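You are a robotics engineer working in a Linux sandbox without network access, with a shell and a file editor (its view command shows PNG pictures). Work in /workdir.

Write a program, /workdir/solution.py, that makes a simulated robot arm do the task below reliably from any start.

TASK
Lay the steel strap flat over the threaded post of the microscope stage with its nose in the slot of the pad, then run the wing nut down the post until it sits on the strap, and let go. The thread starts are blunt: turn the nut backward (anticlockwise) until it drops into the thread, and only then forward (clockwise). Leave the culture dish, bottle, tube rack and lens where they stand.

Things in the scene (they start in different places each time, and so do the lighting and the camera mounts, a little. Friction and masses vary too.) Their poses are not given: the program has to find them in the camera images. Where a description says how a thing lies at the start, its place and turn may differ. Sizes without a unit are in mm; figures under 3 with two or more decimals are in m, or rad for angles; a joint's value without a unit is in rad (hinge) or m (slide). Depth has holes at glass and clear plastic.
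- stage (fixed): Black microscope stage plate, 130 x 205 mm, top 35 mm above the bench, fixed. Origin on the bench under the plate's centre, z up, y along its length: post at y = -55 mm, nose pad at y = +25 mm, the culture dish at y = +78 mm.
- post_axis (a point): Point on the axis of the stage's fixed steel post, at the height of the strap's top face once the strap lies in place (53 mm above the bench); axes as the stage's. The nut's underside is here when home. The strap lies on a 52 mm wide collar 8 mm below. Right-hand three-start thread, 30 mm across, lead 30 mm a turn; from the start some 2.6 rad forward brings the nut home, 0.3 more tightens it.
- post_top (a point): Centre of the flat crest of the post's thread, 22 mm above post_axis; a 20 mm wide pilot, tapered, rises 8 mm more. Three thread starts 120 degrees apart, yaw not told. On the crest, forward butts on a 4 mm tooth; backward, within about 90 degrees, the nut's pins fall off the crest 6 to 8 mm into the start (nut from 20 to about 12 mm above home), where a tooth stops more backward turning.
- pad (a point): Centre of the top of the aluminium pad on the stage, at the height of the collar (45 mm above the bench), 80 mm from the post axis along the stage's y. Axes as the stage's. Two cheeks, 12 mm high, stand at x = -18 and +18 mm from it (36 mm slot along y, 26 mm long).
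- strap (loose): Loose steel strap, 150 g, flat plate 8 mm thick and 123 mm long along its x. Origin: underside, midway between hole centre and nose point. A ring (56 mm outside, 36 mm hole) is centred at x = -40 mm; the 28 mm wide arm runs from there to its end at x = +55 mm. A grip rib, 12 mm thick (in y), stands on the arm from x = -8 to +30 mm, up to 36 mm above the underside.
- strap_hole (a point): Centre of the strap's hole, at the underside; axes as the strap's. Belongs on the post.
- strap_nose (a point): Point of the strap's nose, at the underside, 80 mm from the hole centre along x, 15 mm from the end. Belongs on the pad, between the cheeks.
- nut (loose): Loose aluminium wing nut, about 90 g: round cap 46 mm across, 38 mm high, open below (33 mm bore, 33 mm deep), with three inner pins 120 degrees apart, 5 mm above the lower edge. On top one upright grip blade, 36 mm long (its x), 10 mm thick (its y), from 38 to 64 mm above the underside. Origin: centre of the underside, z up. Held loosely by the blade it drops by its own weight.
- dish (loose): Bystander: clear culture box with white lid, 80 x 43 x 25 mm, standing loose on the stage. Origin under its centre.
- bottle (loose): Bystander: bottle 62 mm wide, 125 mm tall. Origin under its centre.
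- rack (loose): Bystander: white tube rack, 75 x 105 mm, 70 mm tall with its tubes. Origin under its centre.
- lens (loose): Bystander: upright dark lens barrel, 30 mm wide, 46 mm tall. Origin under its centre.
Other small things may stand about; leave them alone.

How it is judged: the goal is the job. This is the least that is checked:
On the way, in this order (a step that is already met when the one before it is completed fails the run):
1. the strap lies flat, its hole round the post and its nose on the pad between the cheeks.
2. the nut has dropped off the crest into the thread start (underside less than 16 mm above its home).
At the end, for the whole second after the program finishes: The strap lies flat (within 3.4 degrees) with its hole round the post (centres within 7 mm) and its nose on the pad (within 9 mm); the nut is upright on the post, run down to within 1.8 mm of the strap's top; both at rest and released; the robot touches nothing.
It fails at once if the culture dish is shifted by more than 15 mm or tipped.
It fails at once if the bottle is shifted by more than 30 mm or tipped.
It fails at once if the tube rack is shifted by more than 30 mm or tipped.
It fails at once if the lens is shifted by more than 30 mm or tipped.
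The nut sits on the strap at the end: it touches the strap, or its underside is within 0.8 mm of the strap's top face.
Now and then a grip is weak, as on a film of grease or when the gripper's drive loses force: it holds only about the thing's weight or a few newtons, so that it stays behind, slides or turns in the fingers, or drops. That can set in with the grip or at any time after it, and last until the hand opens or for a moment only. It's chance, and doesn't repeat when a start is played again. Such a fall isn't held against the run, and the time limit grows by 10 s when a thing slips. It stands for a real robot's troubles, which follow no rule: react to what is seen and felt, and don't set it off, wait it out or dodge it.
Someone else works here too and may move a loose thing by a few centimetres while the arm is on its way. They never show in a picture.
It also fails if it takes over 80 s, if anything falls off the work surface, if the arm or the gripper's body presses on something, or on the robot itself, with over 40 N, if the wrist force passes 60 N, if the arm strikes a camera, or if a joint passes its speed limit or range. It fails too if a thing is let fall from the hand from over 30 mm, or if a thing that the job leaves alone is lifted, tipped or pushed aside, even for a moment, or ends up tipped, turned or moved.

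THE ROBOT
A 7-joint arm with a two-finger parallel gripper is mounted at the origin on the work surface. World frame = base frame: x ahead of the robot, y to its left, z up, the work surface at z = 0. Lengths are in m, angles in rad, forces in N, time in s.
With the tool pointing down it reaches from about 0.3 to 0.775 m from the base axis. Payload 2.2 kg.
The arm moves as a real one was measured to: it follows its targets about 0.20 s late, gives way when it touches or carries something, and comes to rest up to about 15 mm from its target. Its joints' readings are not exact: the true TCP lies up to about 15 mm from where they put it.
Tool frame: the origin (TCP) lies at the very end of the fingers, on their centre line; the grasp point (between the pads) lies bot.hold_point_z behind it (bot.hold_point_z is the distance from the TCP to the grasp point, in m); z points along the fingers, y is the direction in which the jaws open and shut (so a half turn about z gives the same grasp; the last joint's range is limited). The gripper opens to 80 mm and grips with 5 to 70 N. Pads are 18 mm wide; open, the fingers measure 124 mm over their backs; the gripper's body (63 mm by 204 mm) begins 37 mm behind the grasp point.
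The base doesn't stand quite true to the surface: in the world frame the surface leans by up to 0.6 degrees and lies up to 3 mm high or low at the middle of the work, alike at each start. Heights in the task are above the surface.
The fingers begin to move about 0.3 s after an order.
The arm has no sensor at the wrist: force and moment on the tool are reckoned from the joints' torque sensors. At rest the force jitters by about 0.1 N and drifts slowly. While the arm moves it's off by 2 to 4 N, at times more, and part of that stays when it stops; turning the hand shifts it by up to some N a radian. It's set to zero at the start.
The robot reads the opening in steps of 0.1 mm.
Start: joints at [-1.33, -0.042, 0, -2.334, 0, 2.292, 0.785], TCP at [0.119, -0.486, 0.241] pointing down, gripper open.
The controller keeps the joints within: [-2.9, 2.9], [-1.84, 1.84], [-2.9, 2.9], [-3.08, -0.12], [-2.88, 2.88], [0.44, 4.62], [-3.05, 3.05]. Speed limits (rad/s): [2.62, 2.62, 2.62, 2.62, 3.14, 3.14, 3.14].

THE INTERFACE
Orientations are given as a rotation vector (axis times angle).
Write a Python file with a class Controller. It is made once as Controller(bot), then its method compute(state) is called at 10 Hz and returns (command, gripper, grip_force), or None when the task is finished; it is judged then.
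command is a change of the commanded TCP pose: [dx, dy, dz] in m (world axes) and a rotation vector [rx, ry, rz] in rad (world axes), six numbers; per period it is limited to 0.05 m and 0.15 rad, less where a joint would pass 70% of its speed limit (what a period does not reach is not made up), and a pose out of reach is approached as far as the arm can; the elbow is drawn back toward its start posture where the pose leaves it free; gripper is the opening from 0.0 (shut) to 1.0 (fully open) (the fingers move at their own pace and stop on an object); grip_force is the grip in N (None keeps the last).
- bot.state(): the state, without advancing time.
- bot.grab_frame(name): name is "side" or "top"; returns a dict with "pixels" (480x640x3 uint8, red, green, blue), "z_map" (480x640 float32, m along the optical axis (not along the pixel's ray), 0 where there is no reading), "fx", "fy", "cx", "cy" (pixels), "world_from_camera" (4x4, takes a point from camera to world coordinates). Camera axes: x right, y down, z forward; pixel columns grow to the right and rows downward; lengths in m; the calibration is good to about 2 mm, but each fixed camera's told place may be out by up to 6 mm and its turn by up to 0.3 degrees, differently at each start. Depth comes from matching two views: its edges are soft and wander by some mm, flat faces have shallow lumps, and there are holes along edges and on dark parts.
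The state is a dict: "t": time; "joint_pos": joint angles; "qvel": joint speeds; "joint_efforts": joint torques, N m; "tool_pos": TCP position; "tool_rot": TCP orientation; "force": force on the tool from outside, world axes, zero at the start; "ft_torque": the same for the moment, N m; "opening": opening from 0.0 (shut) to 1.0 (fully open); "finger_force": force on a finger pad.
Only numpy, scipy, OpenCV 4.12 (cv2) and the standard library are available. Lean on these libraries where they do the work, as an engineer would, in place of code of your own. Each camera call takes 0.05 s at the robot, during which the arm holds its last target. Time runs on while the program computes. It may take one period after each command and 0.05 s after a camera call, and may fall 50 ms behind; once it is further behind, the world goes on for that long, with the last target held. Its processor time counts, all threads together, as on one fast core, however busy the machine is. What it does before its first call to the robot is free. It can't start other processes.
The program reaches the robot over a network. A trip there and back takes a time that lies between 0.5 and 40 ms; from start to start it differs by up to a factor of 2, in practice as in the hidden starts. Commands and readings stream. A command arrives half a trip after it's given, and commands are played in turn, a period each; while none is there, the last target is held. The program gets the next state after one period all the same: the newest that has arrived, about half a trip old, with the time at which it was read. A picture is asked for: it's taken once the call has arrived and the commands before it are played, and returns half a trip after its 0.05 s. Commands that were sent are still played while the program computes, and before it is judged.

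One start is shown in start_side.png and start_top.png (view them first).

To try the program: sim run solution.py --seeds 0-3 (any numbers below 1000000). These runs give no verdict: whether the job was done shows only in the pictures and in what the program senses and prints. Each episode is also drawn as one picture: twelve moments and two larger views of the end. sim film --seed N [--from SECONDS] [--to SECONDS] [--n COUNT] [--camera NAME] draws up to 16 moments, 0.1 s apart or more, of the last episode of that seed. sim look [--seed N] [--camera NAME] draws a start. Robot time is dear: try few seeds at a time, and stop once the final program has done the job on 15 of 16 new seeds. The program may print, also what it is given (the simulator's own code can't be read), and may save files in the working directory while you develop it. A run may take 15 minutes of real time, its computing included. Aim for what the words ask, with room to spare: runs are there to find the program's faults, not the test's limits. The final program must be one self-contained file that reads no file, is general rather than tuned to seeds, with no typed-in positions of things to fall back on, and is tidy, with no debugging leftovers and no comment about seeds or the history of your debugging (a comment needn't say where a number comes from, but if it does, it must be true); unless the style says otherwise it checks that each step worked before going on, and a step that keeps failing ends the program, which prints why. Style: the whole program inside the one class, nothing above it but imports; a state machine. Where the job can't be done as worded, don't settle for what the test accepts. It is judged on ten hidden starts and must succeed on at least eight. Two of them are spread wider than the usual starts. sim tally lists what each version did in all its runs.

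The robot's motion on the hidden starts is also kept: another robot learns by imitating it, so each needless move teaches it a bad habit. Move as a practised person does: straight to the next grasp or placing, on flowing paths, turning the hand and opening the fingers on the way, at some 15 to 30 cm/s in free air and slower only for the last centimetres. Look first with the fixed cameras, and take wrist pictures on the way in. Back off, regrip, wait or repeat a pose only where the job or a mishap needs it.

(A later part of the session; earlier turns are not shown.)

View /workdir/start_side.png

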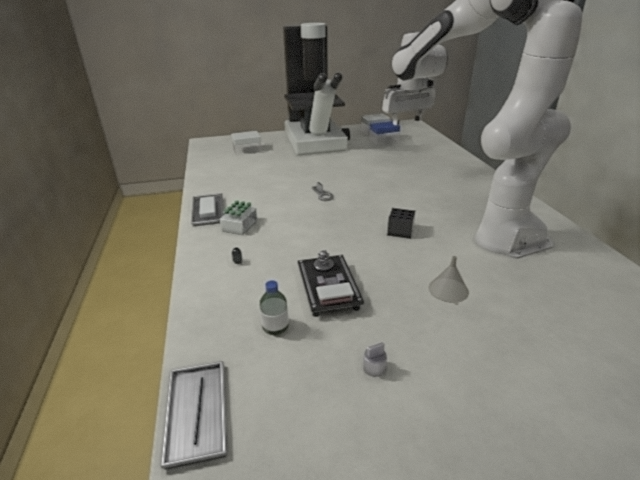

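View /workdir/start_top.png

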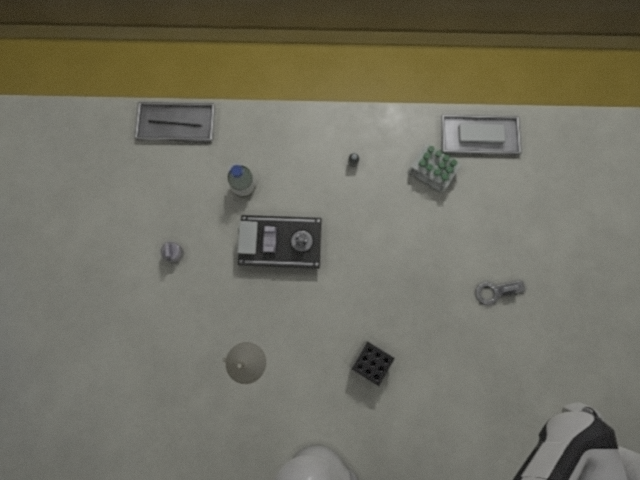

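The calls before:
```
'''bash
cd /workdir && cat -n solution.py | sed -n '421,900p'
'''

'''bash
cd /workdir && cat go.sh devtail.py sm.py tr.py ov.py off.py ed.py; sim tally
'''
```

```text
   421	        points = self.clutter()
   422	        distance = np.linalg.norm(points[:, None, :2] - np.array(track), axis=2).min(axis=1)
   423	        hang = 0 if self.in_hand is None else -self.in_hand[2]
   424	        return 0.03 + max(points[distance < 0.10, 2].max(initial=0) + hang,
   425	                          points[distance < 0.14, 2].max(initial=0) - self.BODY_Z)
   426	
   427	    def ramp(self, change, speed, ease_in, ease_out):
   428	        """Per-period steps that add up to the change, eased over so many periods."""
   429	        periods = max(np.linalg.norm(change[:3]) / speed, np.abs(change[3:]).max() / self.TURN_SPEED) / self.DT
   430	        count = max(int(np.ceil(periods + (ease_in + ease_out) / 2)), 1)
   431	        index = np.arange(count)
   432	        share = np.clip(np.minimum((index + 1) / (ease_in + 1), (count - index) / (ease_out + 1)), 0, 1)
   433	        weights = np.sin(share * np.pi / 2) ** 2
   434	        return np.outer(weights / weights.sum(), change)
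   435	
   436	    def follow(self, *moves):
   437	        """Play (delay, steps) moves laid over one another."""
   438	        steps = np.zeros((max(delay + len(move) for delay, move in moves), 5))
   439	        for delay, move in moves:
   440	            steps[delay:delay + len(move)] += move
   441	        for step in steps:
   442	            self.goal = self.goal + step
   443	            yield
   444	
   445	    def travel(self, target):
   446	        """Up, across and down in one flowing arc that keeps away from the base."""
   447	        self.touching = False
   448	        self.goal[2] = max(self.goal[2], self.hand[2])
   449	        start = self.goal.copy()
   450	        across = self.ramp((target - start) * [1, 1, 0, 1, 1], self.SPEED, 4, 5)
   451	        track = start[:2] + np.cumsum(across[:, :2], axis=0)
   452	        nearest = min(track, key=np.linalg.norm)
   453	        bulge = min(0.38, np.linalg.norm(start[:2]), np.linalg.norm(target[:2])) / np.linalg.norm(nearest) - 1
   454	        if bulge > 0:
   455	            share = np.cumsum(np.linalg.norm(across, axis=1))
   456	            track += np.outer(np.sin(np.pi * share / share[-1]), 1.2 * bulge * nearest)
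   457	            across[:, :2] = np.diff(np.vstack([start[:2], track]), axis=0)
   458	        clear = self.clear_height(track)
   459	        cruise = max(clear, target[2] + 0.015)
   460	        vertical = np.array([0, 0, 1.0, 0, 0])
   461	        lead_in = 0
   462	        if start[2] < cruise:
   463	            first = self.ramp((cruise - start[2]) * vertical, 0.22, 2, 3)
   464	            lead_in = max(int(np.sum(start[2] + np.cumsum(first[:, 2]) < clear - 0.03)) - 1, 0)
   465	        else:
   466	            glide = np.clip((start[2] - cruise) / (len(across) * self.DT) * 1.5, 0.001, 0.2)
   467	            first = self.ramp((cruise - start[2]) * vertical, glide, 3, 3)
   468	        last = self.ramp((target[2] - cruise) * vertical, 0.16, 2, 3)
   469	        lead_out = max(lead_in + len(across) - 2, len(first) - 1)
   470	        yield from self.follow((0, first), (lead_in, across), (lead_out, last))
   471	
   472	    # ----------------------------------------------------------------- the arm
   473	
   474	    def read(self, state):
   475	        self.state = state
   476	        self.gap = state["opening"] * self.JAW_SPAN
   477	        self.hand = self.hand_pose(state)
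   478	
   479	    def hand_pose(self, state):
   480	        axis = Rotation.from_rotvec(state["tool_rot"]).as_matrix()[:, 0]
   481	        near = self.wrist_angle(state["tool_pos"], state["joint_pos"][6])
   482	        yaw = near + self.wrap(np.arctan2(axis[1], axis[0]) - near)
   483	        return np.r_[state["tool_pos"] + self.offset, yaw, -np.arcsin(axis[2])]
   484	
   485	    def tool_rotation(self, pose):
   486	        return Rotation.from_matrix(self.rotation(pose) * [1, -1, -1])
   487	
   488	    def jacobian(self):
   489	        origin, frame, origins, axes = np.zeros(3), np.eye(3), [], []
   490	        for (a, d, s), angle in zip(self.LINKS, self.state["joint_pos"]):
   491	            c = 1 - abs(s)
   492	            origin = origin + a * frame[:, 0]
   493	            frame = frame @ np.array([[1, 0, 0], [0, c, -s], [0, s, c]]) @ self.rotation([0, 0, 0, angle, 0])
   494	            origin = origin + d * frame[:, 2]
   495	            origins.append(origin)
   496	            axes.append(frame[:, 2])
   497	        return np.vstack([np.cross(axes, self.state["tool_pos"] - np.array(origins)).T, np.transpose(axes)])
   498	
   499	    def servo(self):
   500	        """The command that tracks the goal in spite of the joints' friction and sag."""
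   501	        jac = self.jacobian()
   502	        inverse = np.linalg.pinv(jac)
   503	        turn = self.tool_rotation(self.expected) * Rotation.from_rotvec(self.state["tool_rot"]).inv()
   504	        error = np.r_[self.expected[:3] - self.hand[:3], turn.as_rotvec()]
   505	        spin = self.tool_rotation(self.goal) * self.tool_rotation(self.last_goal).inv()
   506	        velocity = np.r_[self.goal[:3] - self.last_goal[:3], spin.as_rotvec()] / self.DT
   507	
   508	        # The error means little while the arm is catching up with a fast goal.
   509	        behind = self.last_goal - self.expected
   510	        error *= np.array([1, 1, 1, 0.6, 0.6, 0.6 / (1 + (behind[3] / 0.03) ** 2)])
   511	        error /= 1 + (np.linalg.norm(behind[:3]) / 0.012) ** 2
   512	        if self.touching:
   513	            error[:2] = 0
   514	        else:
   515	            self.trim = np.clip(self.trim + 0.09 * error, -0.03, 0.03)
   516	
   517	        # Lead each joint by its friction, the way it is to slide.
   518	        qvel = self.state["qvel"]
   519	        wanted = inverse @ (velocity + 3 * error) + qvel - inverse @ jac @ qvel
   520	        self.slide += 0.55 * (np.tanh(wanted / 0.006) - self.slide)
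   521	        stiffness = np.diag(self.JOINT_STIFFNESS) + jac.T @ (self.TOOL_STIFFNESS[:, None] * jac)
   522	        lead = self.trim + jac @ np.linalg.solve(stiffness, self.FRICTION * self.slide - self.SAG)
   523	        lead[:3] += self.INERTIA * (velocity - self.velocity)[:3] / self.DT
   524	
   525	        rotation = Rotation.from_rotvec(lead[3:]) * self.tool_rotation(self.goal)
   526	        command = np.r_[self.goal[:3] - self.offset + lead[:3] - self.sent_pos,
   527	                        (rotation * self.sent_rot.inv()).as_rotvec()]
   528	        command /= max(1, np.linalg.norm(command[:3]) / 0.049, np.linalg.norm(command[3:]) / 0.149,
   529	                       np.max(np.abs(inverse @ command) / self.JOINT_STEP))
   530	        self.sent_pos = self.sent_pos + command[:3]
   531	        self.sent_rot = Rotation.from_rotvec(command[3:]) * self.sent_rot
   532	        self.behind, self.velocity = behind, velocity
   533	        self.last_goal = self.goal.copy()
   534	        return command
   535	
   536	    # ---------------------------------------------------------------- sighting
   537	
   538	    def look(self, camera):
   539	        view = self.view(camera, [self.bot.grab_frame(camera)])
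   540	        view["state"] = self.bot.state()
   541	        return view
   542	
   543	    def sight(self, side_views):
   544	        """Take pictures while creeping down; correct the hand's position by them."""
   545	        views = []
   546	        for camera in ["top"] + ["side"] * side_views:
   547	            self.goal[2] -= 0.003
   548	            yield
   549	            views.append(self.look(camera))
   550	        self.shift_hand(self.hand_shift(views[0], views[1:]))
   551	        self.goal[2] -= 0.003
   552	        yield
   553	        return views
   554	
   555	    def shift_hand(self, shift):
   556	        """Change where the hand is believed to be, without moving it."""
   557	        self.offset = self.offset + shift
   558	        for pose in (self.goal, self.last_goal, self.expected, self.hand):
   559	            pose[:3] += shift
   560	
   561	    def hand_shift(self, top, sides):
   562	        """How far the hand is seen to be from where it is believed to be."""
   563	        state = sides[-1]["state"]
   564	        frame = Rotation.from_rotvec(state["tool_rot"]).as_matrix() * [1, -1, -1]
   565	        side = np.vstack([self.hand_points(view) for view in sides])
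   566	        points = np.vstack([side, self.hand_points(top)])
   567	        outward = np.r_[state["tool_pos"][:2], 0] / np.linalg.norm(state["tool_pos"][:2])
   568	        lean = self.LEAN * outward @ frame
   569	
   570	        def surface(p, xy):
   571	            x, y, z = (p - np.outer(p[:, 2], lean) - [*xy, 0]).T
   572	            slab = self.outline(np.array([[0, 0, *np.subtract(self.BODY_HALF, 0.008), 0, 0.008]]), x, y)[:, 0]
   573	            return np.where(z < 0.1, slab, np.hypot(x, y) - np.interp(z, *self.WRIST_PROFILE))
   574	
   575	        # The wrist's cap gives the height; the plain parts of wrist and body, from the side, the place.
   576	        shift = np.zeros(3)
   577	        for margin in (0.02, 0.006):
   578	            around = points - shift - self.CAP_Z * lean
   579	            cap = points[(np.linalg.norm(around[:, :2], axis=1) < 0.022) & (around[:, 2] > 0.265), 2]
   580	            if len(cap) > 20:
   581	                shift[2] = np.median(cap) - self.CAP_Z
   582	            p = side - shift
   583	            plain = ((np.abs(p[:, 2] - 0.071) < 0.013) | ((np.abs(p[:, 2] - 0.15) < 0.02) & (p[:, 1] > -0.005))
   584	                     | ((np.abs(p[:, 2] - 0.225) < 0.04) & (p[:, :2] @ (outward @ frame)[:2] > -0.011)))
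   585	            p = p[plain & (np.abs(surface(p, [0, 0])) < margin)]
   586	            if len(p) > 100:
   587	                shift[:2] += least_squares(lambda xy: surface(p, xy), [0, 0], loss="soft_l1", f_scale=0.002).x
   588	        shift = frame @ shift
   589	
   590	        # The side camera judges distance well, but left and right worse than the top camera.
   591	        miss = self.cap_miss(top, shift + self.CAP_Z * self.LEAN * outward)
   592	        away = (state["tool_pos"] - sides[0]["origin"]) * [1, 1, 0]
   593	        away /= np.linalg.norm(away)
   594	        return shift + 0.75 * miss - 0.4 * (miss @ away) * away
   595	
   596	    def hand_points(self, view):
   597	        """The view's points near the hand, in the hand's believed frame, z toward the wrist."""
   598	        frame = Rotation.from_rotvec(view["state"]["tool_rot"]).as_matrix() * [1, -1, -1]
   599	        points = (self.cloud(view, smooth=True) - view["state"]["tool_pos"] - self.offset) @ frame
   600	        return points[(np.abs(points - [0, 0, 0.18]) < [0.07, 0.125, 0.15]).all(axis=1)]
   601	
   602	    def cap_miss(self, view, shift):
   603	        """How far the wrist's dark cap lies, in plan, from where the shift puts it; zero if unclear."""
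   604	        axis = Rotation.from_rotvec(view["state"]["tool_rot"]).as_matrix()[:, 2]
   605	        centre = view["state"]["tool_pos"] + self.offset + shift - (self.CAP_Z - 0.003) * axis
   606	        u, v, depth = self.window_round(view, centre, 32)
   607	        rays = self.rays(view, u, v)
   608	        spots = np.moveaxis(rays * (centre[2] - view["origin"][2]) / rays[2], 0, -1) + view["origin"] - centre
   609	        radius = np.linalg.norm(spots, axis=-1)
   610	        grey = cv2.remap(view["pixels"], u, v, cv2.INTER_NEAREST).mean(axis=2)
   611	        dark, light = np.median(grey[radius < 0.015]), np.percentile(grey[radius < 0.045], 85)
   612	        near = view["origin"][2] + rays[2] * depth > centre[2] - 0.03
   613	        blob = (grey < 0.6 * dark + 0.4 * light) & near & (radius < 0.042)
   614	        blob = cv2.morphologyEx(blob.astype(np.uint8), cv2.MORPH_OPEN, np.ones((7, 7))) > 0
   615	        size = 0.042 * np.sqrt(blob.sum() / max(np.sum(radius < 0.042), 1))
   616	        return spots[blob].mean(axis=0) if abs(size - self.CAP_RADIUS) < 0.002 else np.zeros(3)
   617	
   618	    def sight_held(self, views):
   619	        """Update how the part sits in the hand, and by that the hand's position."""
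   620	
   621	        def fit(view, in_hand, pitch_spread):
   622	            hand = self.hand_pose(view["state"])
   623	            pose, misfit = self.match(self.part, self.compose(hand, in_hand), [view],
   624	                                      [0.008, 0.008, 0.008, 0, pitch_spread], on_stage=True, hand=hand)
   625	            return self.relative(hand, pose), misfit
   626	
   627	        # A weak grip may have let it slide down, or the strap swing; the nut hangs straight.
   628	        swing = 0.2 if self.part == "strap" else 0
   629	        seen, misfit = fit(views[0], self.in_hand, swing)
   630	        print("first", (seen - self.in_hand) * 1e3, misfit)
   631	        if misfit > 0.2:
   632	            guesses = [self.in_hand + [0, 0, -drop, 0, pitch] for drop in (0.005, 0.013) for pitch in {-swing, swing}]
   633	            seen, misfit = min([(seen, misfit)] + [fit(views[0], guess, swing) for guess in guesses],
   634	                               key=lambda entry: entry[1])
   635	            print("second", (seen - self.in_hand) * 1e3, misfit)
   636	        if abs(seen[2] - self.in_hand[2]) > 0.005 or abs(seen[4] - self.in_hand[4]) > 0.12:
   637	            self.in_hand = seen * [1, 0, 1, 1, 1]
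   638	
   639	        change = (np.mean([fit(view, self.in_hand, 0)[0] for view in views], axis=0) - self.in_hand)[:3]
   640	        print("held", self.in_hand * 1e3, change * 1e3)
   641	        self.in_hand[:3] += change * [0.45, 0, 0.4]
   642	        self.shift_hand(self.rotation(self.hand) @ (change * [0.3, 0.6, 0]))
   643	
   644	    def relocate(self, views):
   645	        """Check that the part still lies where it was seen; find it anew if not."""
   646	        old = self.poses[self.part]
   647	        if old[2] > 0:
   648	            return True
   649	        side = self.view("side", [view["frame"] for view in views])
   650	        visible, found, guess = self.track(self.part, side)
   651	        pose, misfit = self.match(self.part, guess, [side])
   652	        print("reloc", visible, found, misfit, (pose - old) * 1e3)
   653	        if found < 0.3 or misfit > 0.25:
   654	            return visible < 0.5 and self.seen_from_top
   655	        period = np.pi if self.part == "nut" else 2 * np.pi
   656	        if np.linalg.norm((pose - old)[:2]) > 0.004 or abs(self.wrap(pose[3] - old[3], period)) > 0.35:
   657	            self.poses[self.part] = pose * [1, 1, 0, 1, 1]
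   658	        return True
   659	
   660	    def strap_in_place(self, views):
   661	        home = self.strap_home()
   662	        pose, misfit = self.match("strap", home, views, [0.01, 0.01, 0.01, 0.1, 0.1], on_stage=True)
   663	        print("strap", (pose - home) * 1e3, misfit)
   664	        return misfit < 0.25 and (np.abs(pose - home) < [0.009, 0.009, 0.004, 0.15, 0.09]).all()
< truncated lines 245-247 >
...     """The nut's pose on the post, and its misfit."""
   668	        fits = [self.match("nut", np.r_[guess[:2], z, guess[3:]], views, [0.003, 0.003, 0.01, 0.3, 0], on_stage=True)
   669	                for z in (self.HOME_Z, self.START_Z + 0.003)]
   670	        return min(fits, key=lambda fit: fit[1])
   671	
   672	    def find_fallen(self, top):
   673	        """Decide which part is next, and find it on the bench or on the stage."""
   674	        self.part = "nut" if self.strap_in_place([top]) else "strap"
   675	        if self.part == "nut":
   676	            self.poses["strap"] = self.strap_home()
   677	        fresh = (self.backdrop["z_map"] == 0) | (top["z_map"] < self.backdrop["z_map"] - 0.006)
   678	        ground = self.cloud(dict(top, z_map=top["z_map"] * ~fresh)) * np.float32([1, 1, 0])
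   679	        points = self.cloud(dict(top, z_map=top["z_map"] * fresh))
   680	        guesses = []
   681	        for base in (0, 0.035, 0.045, 0.055, 0.065, 0.073):
   682	            region = self.poses["stage"][:2] + np.array([[-0.14], [0.14]]) if base else self.WORKSPACE
   683	            lowered = np.c_[points[:, :2], np.maximum(points[:, 2] - base, 0)].astype(np.float32)
   684	            score, guess = self.search(self.part, np.vstack([ground, lowered]), region)
   685	            guesses.append((score, guess + [0, 0, base, 0, 0]))
   686	        score, guess = max(guesses, key=lambda entry: entry[0])
   687	        spread = [0.01, 0.01, 0.01, 0.3, 0.2] if guess[2] else [0.01, 0.01, 0, 0.3, 0]
   688	        pose, misfit = self.match(self.part, guess, [top], spread, rounds=4, on_stage=True)
   689	        print("fallen", self.part, score, pose * 1e3, misfit)
   690	        return pose if score > 0.25 and misfit < 0.25 else None
   691	
   692	    # ------------------------------------------------------------------ vision
   693	
   694	    def view(self, camera, frames):
   695	        """The frames' mean depth, with the camera's place in the bench frame."""
   696	        depths = np.array([frame["z_map"] for frame in frames])
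   697	        place = self.bench_from_world[camera] @ frames[0]["world_from_camera"]
   698	        return dict(frames[0], frame=frames[0], camera=camera, origin=place[:3, 3], axes=place[:3, :3],
   699	                    z_map=np.where((depths > 0).all(axis=0), depths.mean(axis=0), 0))
   700	
   701	    @staticmethod
   702	    def rays(view, u, v):
   703	        local = [(u - view["cx"]) / view["fx"], (v - view["cy"]) / view["fy"], np.ones(u.shape)]
   704	        return np.tensordot(view["axes"], local, 1).astype(np.float32)
   705	
   706	    @staticmethod
   707	    def window_round(view, point, half):
   708	        """Columns, rows and depths of the square of pixels centred on the point."""
   709	        x, y, z = (point - view["origin"]) @ view["axes"]
   710	        v, u = np.mgrid[-half:half + 1, -half:half + 1].astype(np.float32)
   711	        u += round(x / z * view["fx"] + view["cx"])
   712	        v += round(y / z * view["fy"] + view["cy"])
   713	        return u, v, cv2.remap(view["z_map"], u, v, cv2.INTER_NEAREST)
   714	
   715	    def cloud(self, view, smooth=False):
   716	        """The view's points over the workspace; if smooth, none on depth edges."""
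   717	        depth = view["z_map"]
   718	        valid = (depth > 0) & (depth < 2)
   719	        if smooth:
   720	            valid &= cv2.morphologyEx(depth, cv2.MORPH_GRADIENT, np.ones((3, 3))) < 0.018
   721	        v, u = np.nonzero(valid)
   722	        x, y, z = points = self.rays(view, u, v) * depth[v, u] + view["origin"][:, None].astype(np.float32)
   723	        return points[:, (x > 0.15) & (x < 0.9) & (np.abs(y) < 0.65) & (z > -0.03)].T
   724	
   725	    @staticmethod
   726	    def level(points):
   727	        """The transform that brings the bench to z = 0."""
   728	        points = points[(points[:, 2] < 0.02) & (np.abs(points[:, :2] - [0.5, 0]) < [0.25, 0.45]).all(axis=1)][::5]
   729	        design = np.c_[points[:, :2], np.ones(len(points))]
   730	        keep = np.ones(len(points), bool)
   731	        for _ in range(5):
   732	            plane = np.linalg.lstsq(design[keep], points[keep, 2], rcond=None)[0]
   733	            residual = points[:, 2] - design @ plane
   734	            keep = np.abs(residual) < 2.5 * residual[keep].std()
   735	        transform = np.eye(4)
   736	        transform[:3, :3] = Rotation.from_rotvec([-plane[1], plane[0], 0]).as_matrix()
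   737	        transform[2, 3] = -plane[2]
   738	        return transform
   739	
   740	    def register_side(self, pairs):
   741	        """Shift and turn the side camera so that it puts the parts where the top one does."""
   742	        top, side = pairs[:, 0, :2], pairs[:, 1, :2]
   743	
   744	        def misfit(x):
   745	            moved = (side - side[0]) @ self.rotation([0, 0, 0, x[2], 0])[:2, :2].T + side[0] + x[:2]
   746	            return np.r_[((moved - top) * [[2], [1], [1]]).ravel(), 0.15 * x[2]]
   747	
   748	        x = least_squares(misfit, np.r_[top[0] - side[0], 0], loss="cauchy", f_scale=0.002).x
   749	        transform = np.eye(4)
   750	        transform[:3, :3] = self.rotation([0, 0, 0, x[2], 0])
   751	        transform[:2, 3] = side[0] + x[:2] - transform[:2, :2] @ side[0]
   752	        self.bench_from_world["side"] = transform @ self.bench_from_world["side"]
   753	
   754	    def erase_parts(self, view):
   755	        """The view as it would be without strap and nut."""
   756	        v, u = np.indices(view["z_map"].shape)
   757	        rays = self.rays(view, u, v)
   758	        drawn = np.minimum(*[self.render(self.SHAPES[name], self.poses[name], view["origin"], rays)
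   759	                             for name in ("strap", "nut")])
   760	        parts = cv2.dilate(np.isfinite(drawn).astype(np.uint8), np.ones((7, 7))) > 0
   761	        return dict(view, z_map=np.where(parts, np.float32(-view["origin"][2]) / rays[2], view["z_map"]))
   762	
   763	    def find_obstacles(self, top):
   764	        """Points on all that stands on the bench. Glass, which has no depth, counts as tall."""
   765	        points = self.cloud(top, smooth=True)
   766	        points = points[(points[:, 2] > 0.015) & (points[:, 2] < 0.2)]
   767	        holes = cv2.morphologyEx((top["z_map"] == 0).astype(np.uint8), cv2.MORPH_OPEN, np.ones((11, 11)))
   768	        v, u = np.nonzero(holes)
   769	        rays = self.rays(top, u, v).T
   770	        glass = top["origin"] + rays * ((0.04 - top["origin"][2]) / rays[:, 2:])
   771	        glass[:, 2] = 0.125
   772	        return np.vstack([points[::3], glass[::6]])
   773	
   774	    @staticmethod
   775	    def outline(shape, x, y):
   776	        """Signed distance, in plan, from each point to each of the shape's prisms."""
   777	        dx = np.abs(x[..., None] - shape[:, 0]) - shape[:, 2]
   778	        dy = np.abs(y[..., None] - shape[:, 1]) - shape[:, 3]
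   779	        core = np.hypot(np.maximum(dx, 0), np.maximum(dy, 0)) + np.minimum(np.maximum(dx, dy), 0)
   780	        return np.maximum(core - shape[:, 5], np.where(shape[:, 4] > 0, shape[:, 4] - core, -1))
   781	
   782	    def make_templates(self, name):
   783	        """The shape's heights, and for each yaw a weighted mask of where each is seen."""
   784	        shape = self.SHAPES[name]
   785	        extent = np.hypot(np.abs(shape[:, 0]) + shape[:, 2], np.abs(shape[:, 1]) + shape[:, 3]) + shape[:, 5]
   786	        n = int((extent.max() + 0.012) / self.CELL)
   787	        x, y = np.mgrid[-n:n + 1, -n:n + 1] * self.CELL
   788	        levels = np.r_[0, np.unique(shape[:, 7])]
   789	        masks = {}
   790	        for yaw in np.arange(0, np.pi if name == "nut" else 2 * np.pi, np.pi / 12):
   791	            c, s = np.cos(yaw), np.sin(yaw)
   792	            distance = self.outline(shape, c * x + s * y, c * y - s * x)
   793	            height = np.where(distance < 0, shape[:, 7], 0).max(axis=-1)
   794	            edge = distance.min(axis=-1)
   795	            layers = (height == levels[:, None, None]) & ((edge < 0) | ((edge > 0.003) & (edge < 0.012)))
   796	            weights = np.sqrt(layers.sum(axis=(1, 2), keepdims=True))
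   797	            masks[yaw] = (layers / weights / weights.sum()).astype(np.float32)
   798	        return levels, masks
   799	
   800	    def search(self, name, points, region):
   801	        """Best score (up to 1) and rough pose of the part in the region's height map."""
   802	        size = np.ceil((region[1] - region[0]) / self.CELL).astype(int)
   803	        cells = np.round((points[:, :2] - region[0]) / self.CELL).astype(int)
   804	        keep = ((cells >= 0) & (cells < size)).all(axis=1) & (points[:, 2] < 0.095)
   805	        heights = np.full(size, -1, np.float32)
   806	        np.maximum.at(heights, tuple(cells[keep].T), points[keep, 2])
   807	        levels, masks = self.templates[name]
   808	        agreement = [((heights > -1) * np.clip(2 - np.abs(heights - level) / (0.0025 + 0.06 * level), -1, 1))
   809	                     .astype(np.float32) for level in levels]
   810	        best = (-np.inf, None)
   811	        for yaw, layers in masks.items():
   812	            score = sum(cv2.filter2D(image, -1, layer, borderType=cv2.BORDER_CONSTANT)
   813	                        for image, layer in zip(agreement, layers))
   814	            cell = np.unravel_index(score.argmax(), score.shape)
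   815	            if score[cell] > best[0]:
   816	                best = (score[cell], np.r_[region[0] + np.array(cell) * self.CELL, 0, yaw, 0])
   817	        return best
   818	
   819	    def track(self, name, view):
   820	        """Slide renderings of the part over the view, round where it last lay.
   821	
   822	        Returns the share of its old place that is in sight, the share of the part
   823	        that is found, and its rough pose.
   824	        """
   825	        old, origin = self.poses[name], view["origin"]
   826	        scale = view["fx"] / ((old[:3] - origin) @ view["axes"])[2]
   827	        half, roam = int(0.075 * scale), int(0.07 * scale)
   828	        u, v, depth = self.window_round(view, old[:3], half + roam)
   829	        rays = self.rays(view, u, v)
   830	        bench = np.float32(-origin[2]) / rays[2]
   831	        points = np.moveaxis(rays * depth, 0, -1) + origin
   832	        clutter = cKDTree(self.clutter()[:, :2]).query(points[..., :2], distance_upper_bound=0.015)[0] < 1
   833	        hidden = (points[..., 2] > 0.075) | (clutter & (points[..., 2] > 0.004))
   834	        known = ((depth > 0) & ~hidden).astype(np.float32)
   835	        rise = known * np.clip(bench - depth, -0.01, 0.05)
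   836	        inner = np.s_[..., roam:-roam, roam:-roam]
   837	        found, visible = [], []
   838	        for yaw in old[3] + np.arange(0, np.pi if name == "nut" else 2 * np.pi, np.pi / 12):
   839	            pose = np.r_[old[:3], yaw, 0]
   840	            drawn = np.maximum(bench[inner] - self.render(self.SHAPES[name], pose, origin, rays[inner]), 0)
   841	            drawn = np.minimum(cv2.GaussianBlur(drawn, (0, 0), self.BLUR), 0.05)
   842	            gain = 2 * cv2.matchTemplate(rise, drawn, cv2.TM_CCORR) - cv2.matchTemplate(known, drawn ** 2, cv2.TM_CCORR)
   843	            row, column = np.unravel_index(gain.argmax(), gain.shape)
   844	            pose[:2] = origin[:2] + (rays[:2] * bench)[:, row + half, column + half]
   845	            found.append((gain[row, column], gain[row, column] / np.sum(drawn ** 2), pose))
   846	            visible.append(np.average(known[inner], weights=drawn ** 2))
   847	        return visible[0], *max(found, key=lambda entry: entry[0])[1:]
   848	
   849	    def render(self, shape, pose, origin, rays):
   850	        """Depth at which each ray meets the shape; infinite where it misses."""
   851	        frame = self.rotation(pose).T
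   852	        ox, oy, oz = (frame @ (origin - pose[:3])).tolist()
   853	        dx, dy, dz = np.tensordot(frame.astype(np.float32), rays, 1)
   854	        flat = dx * dx + dy * dy
   855	
   856	        def slab(centre, half, direction):
   857	            middle, reach = centre / direction, half / np.abs(direction)
   858	            return middle - reach, middle + reach
   859	
   860	        def disc(x, y, radius):
   861	            middle = (x * dx + y * dy) / flat
   862	            reach = np.sqrt(middle * middle - (x * x + y * y - radius * radius) / flat)
   863	            return middle - reach, middle + reach
   864	
   865	        depth = np.full(dx.shape, np.inf, np.float32)
   866	        with np.errstate(invalid="ignore", divide="ignore"):
   867	            for x, y, half_x, half_y, inner, outer, bottom, top in shape.tolist():
   868	                x, y = x - ox, y - oy
   869	                spans = [disc(x, y, outer)] if outer else [slab(x, half_x, dx), slab(y, half_y, dy)]
   870	                near, far = slab((bottom + top) / 2 - oz, (top - bottom) / 2, dz)
   871	                for enter, leave in spans:
   872	                    near, far = np.maximum(near, enter), np.minimum(far, leave)
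   873	                if inner:
   874	                    enter, leave = disc(x, y, inner)
   875	                    near = np.where((near > enter) & (near < leave), leave, near)
   876	                depth = np.where((near < far) & (near < depth), near, depth)
   877	        return depth
   878	
   879	    def window(self, name, pose, view, on_stage, hand):
   880	        """The depths round the part, which of them count, and a function that predicts them."""
   881	        shape, origin = self.SHAPES[name], view["origin"]
   882	        corners = np.array([[x + i * (hx + r), y + j * (hy + r), z] for x, y, hx, hy, _, r, *ends in shape
   883	                            for i in (-1, 1) for j in (-1, 1) for z in ends])
   884	        corners = (corners @ self.rotation(pose).T + pose[:3] - origin) @ view["axes"]
   885	        pixels = corners[:, :2] / corners[:, 2:] * [view["fx"], view["fy"]] + [view["cx"], view["cy"]]
   886	        size = np.array(view["z_map"].shape[::-1])
   887	        u0, v0 = np.clip(pixels.min(axis=0).astype(int) - 7, 0, size - 8)
   888	        u1, v1 = np.clip(pixels.max(axis=0).astype(int) + 9, 8, size)
   889	        depth = view["z_map"][v0:v1, u0:u1]
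   890	        v, u = np.mgrid[v0 - 0.25:v1 - 0.5:0.5, u0 - 0.25:u1 - 0.5:0.5]
   891	        rays = self.rays(view, u, v)
   892	        background = np.float32(-origin[2]) / rays[2]
   893	        if on_stage:
   894	            background = np.minimum(background, self.render(self.SHAPES["stage"], self.poses["stage"], origin, rays))
   895	            if name == "nut":
   896	                background = np.minimum(background, self.render(self.SHAPES["strap"], self.poses["strap"], origin, rays))
   897	
   898	        valid = (depth > 0).astype(np.float32)
   899	        cover = cv2.GaussianBlur(valid, (0, 0), self.BLUR) + 1e-6
   900
```

```text
cd /workdir; cat solution.py devtail.py $2 > dev.py; sim run dev.py --seeds $1 | grep -v 'printed:' | sed 's/(forces smoothed.*limit)//' > out.txt; cat out.txt; python3 sm.py $(awk '$1=="id"{print $2}' out.txt)

import pickle as _pk, os as _os, time as _tm, zlib as _z
np.set_printoptions(precision=1,suppress=True,linewidth=200)
_Base=Controller
class _Bot:
    def __init__(s,b): s.b=b; s.n=0; s.dir=None; s.fr=[]
    def state(s): return s.b.state()
    def grab_frame(s,n):
        f=s.b.grab_frame(n); s.fr.append((n,f,s.b.state(),s.c.phase,s.c.part)); return f
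class Controller(_Base):
    def __init__(s,bot):
        s.B=_Bot(bot); s.B.c=s; _Base.__init__(s,s.B); s.L=[]; s.ph=None
    def compute(s,st):
        try: r=_Base.compute(s,st)
        except Exception: s.dump(); raise
        if s.phase!=s.ph: s.ph=s.phase; s.L.append(None); s.L.pop()
        s.L.append(dict(st=st,phase=s.phase,part=s.part,hand=s.hand.copy(),goal=s.goal.copy(),exp=s.expected.copy(),off=s.offset.copy(),ih=None if s.in_hand is None else s.in_hand.copy(),touch=s.touching,poses={k:v.copy() for k,v in s.poses.items()},cmd=r,T=s.bench_from_world,trim=s.trim.copy()))
        if r is None: s.dump()
        return r
    def dump(s):
        i='%d'%(s.B.fr[0][1]['world_from_camera'][2,3]*1e5); d='runs/'+i; _os.makedirs(d,exist_ok=True); print('id',i)
        _pk.dump((s.L,s.obstacles),open(d+'/log.pkl','wb'))
        for f in _os.listdir(d):
            if f[0]=='f': _os.remove(d+'/'+f)
        for k,f in enumerate(s.B.fr): _pk.dump(f,open(d+'/f%02d.pkl'%k,'wb'))
import pickle,sys,numpy as np
np.set_printoptions(precision=1,suppress=True,linewidth=220)
from solution import Controller as C
c=C.__new__(C)
for i in sys.argv[1:]:
    L,_=pickle.load(open(f'runs/{i}/log.pkl','rb'));print('==',i);seg=[]
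    for l in L:
        if not seg or seg[-1][0]['phase']!=l['phase']: seg.append([])
        seg[-1].append(l)
    def hole(l): c.poses=l['poses'];return (c.compose(c.compose(l['hand'],l['ih']),[*C.HOLE[l['part']],0,0])[:3]-np.r_[c.post(),0])*1e3
    print(' '.join('%s@%.1f'%(g[0]['phase'],g[0]['st']['t']) for g in seg))
    for g in seg:
        p=g[0]['phase']
        if p in('lower','turn_back','run_down'):
            H=np.array([hole(l) for l in g]);F=np.array([l['st']['force'] for l in g]);k=np.argmin(abs(H[:,2]-84))
            print('  ',p,g[0]['part'],'at84',H[k] if p=='lower' else '','end',H[-1],'turn %.2f'%(g[-1]['hand'][3]-g[0]['hand'][3]),'dF',np.ptp(F,axis=0),'off',g[-1]['off']*1e3,'grip %.0f'%min(l['st']['finger_force'] for l in g),'gap %.1f'%max(l['st']['opening']*80 for l in g))
import pickle,sys,numpy as np
np.set_printoptions(precision=1,suppress=True,linewidth=220)
from solution import Controller as C
L,_=pickle.load(open(f'runs/{sys.argv[1]}/log.pkl','rb'));c=C.__new__(C)
a,b=(float(sys.argv[2]),float(sys.argv[3])) if len(sys.argv)>3 else (0,99);step=int(sys.argv[4]) if len(sys.argv)>4 else 1
for i,l in enumerate(L):
    st=l['st']
    if (len(sys.argv)>5 and (l['phase'] or '')[:4] not in sys.argv[5] or len(sys.argv)>6 and l['part']!=sys.argv[6]) or not a<=st['t']<=b or i%step: continue
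    c.poses=l['poses'];h=l['hand'];s=''
    if l['ih'] is not None and l['phase'] not in('carry',): s='hole %s'%((c.compose(c.compose(h,l['ih']),[*C.HOLE[l['part']],0,0])[:3]-np.r_[c.post(),0])*1e3)
    else: s='pos %s'%(h[:3]*1e3).round()
    print('%.1f'%st['t'],l['phase'],s,'yaw %.2f q7 %.2f'%(h[3],st['joint_pos'][6]),'e',((h-l['exp'])*1e3)[:4],'F',st['force'],'t7 %.2f'%st['joint_efforts'][6],'g %.1f %.0f'%(st['opening']*80,st['finger_force']),int(l['touch']))
import pickle,sys,glob,numpy as np,cv2
from solution import Controller as C
np.set_printoptions(precision=1,suppress=True,linewidth=220)
L,obs=pickle.load(open(f'runs/{sys.argv[1]}/log.pkl','rb'));c=C.__new__(C);c.bench_from_world=L[0]['T']
fs=[pickle.load(open(f,'rb')) for f in sorted(glob.glob(f'runs/{sys.argv[1]}/f*.pkl'))];ims=[]
for k in map(int,sys.argv[2:]):
    n,f,st,ph,part=fs[k];l=next((l for l in L if l['st']['t']>st['t']+.9),L[-1]);c.offset=l['off'];h=c.hand_pose(st);V=c.view(n,[f]);print(k,c.offset*1e3,h*1e3)
    def pr(p): q=(p-V['origin'])@V['axes'];return q[:,:2]/q[:,2:]*f['fx']+[f['cx'],f['cy']]
    r=45;S=7;u,v=pr(h[None,:3]-[0,0,.01])[0].astype(int)-r;im=cv2.resize(f['pixels'][v:v+2*r,u:u+2*r,::-1],None,fx=S,fy=S,interpolation=cv2.INTER_CUBIC)
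    g=st['opening']*.04;hand=np.array([[0,s*(g+.004),.009,.004,0,0,0,.018] for s in(-1,1)]+[[0,0,.018,.1005,0,0,.046,.046]])
    P=dict(l['poses']);
    if l['ih'] is not None and ph=='carry':P[part]=c.compose(h,l['ih'])
    for sh,po,col in[(hand,h,(0,0,255))]+[(C.SHAPES[m],P[m],(0,160,0)) for m in P]:
        for x,y,hx,hy,ri,ro,z0,z1 in sh:
            a=np.linspace(0,6.283,40)
            for e in([np.c_[np.cos(a),np.sin(a)]*ro] if ro else [np.array([[1,1],[1,-1],[-1,-1],[-1,1]])*[hx,hy]]):
                for z in(z0,z1):cv2.polylines(im,[np.round((pr(np.c_[e+[x,y],np.full(len(e),z)]@c.rotation(po).T+po[:3])-[u,v]+.5)*S-.5).astype(np.int32)],True,col)
    ims.append(im)
while len(ims)%3:ims.append(im*0)
cv2.imwrite('pics/d.png',np.vstack([np.hstack(ims[i:i+3]) for i in range(0,len(ims),3)]))
import pickle,sys,glob,numpy as np,cv2
from solution import Controller as C
np.set_printoptions(precision=1,suppress=True,linewidth=220)
def load(i):
    L,obs=pickle.load(open(f'runs/{i}/log.pkl','rb'));c=C.__new__(C);c.bench_from_world=L[0]['T'];c.obstacles=obs
    fs=[pickle.load(open(f,'rb')) for f in sorted(glob.glob(f'runs/{i}/f*.pkl'))]
    return c,L,fs
def V(c,f): v=c.view(f[0],[f[1]]);v['state']=f[2];return v
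s=open('solution.py').read()
def between(a,b,new):
    global s
    i=s.index(a);j=s.index(b,i);s=s[:i]+new+s[j:]
def rep(a,b):
    global s
    assert a in s,a
    s=s.replace(a,b)
import sys
exec(sys.stdin.read())
open('solution.py','w').write(s)
version 1, grab.py: 8 runs, on seeds 0-7; peak wrist force 0 N, highest fall 0 mm, largest shift of a thing to be left alone 0 mm
version 2, exp1.py: 2 runs, on seeds 2-3; peak wrist force 1 N, highest fall 0 mm, largest shift of a thing to be left alone 0 mm
version 3, exp2.py: 1 runs, on seeds 5; peak wrist force 1 N, highest fall 0 mm, largest shift of a thing to be left alone 0 mm
version 4, dev.py: 1 runs, on seeds 5; peak wrist force 2 N, highest fall 0 mm, largest shift of a thing to be left alone 5 mm
version 5, dev.py: 1 runs, on seeds 5; peak wrist force 11 N, highest fall 0 mm, largest shift of a thing to be left alone 0 mm
version 6, dev.py: 1 runs, on seeds 5; peak wrist force 8 N, highest fall 0 mm, largest shift of a thing to be left alone 0 mm
version 7, dev.py: 1 runs, on seeds 5; peak wrist force 14 N, highest fall 0 mm, largest shift of a thing to be left alone 0 mm
version 8, dev.py: 4 runs, on seeds 0-3; peak wrist force 10 N, highest fall 0 mm, largest shift of a thing to be left alone 0 mm
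version 9, dev.py: 8 runs, on seeds 10-17; peak wrist force 17 N, highest fall 1 mm, largest shift of a thing to be left alone 0 mm
The program as it stands hasn't run.
```

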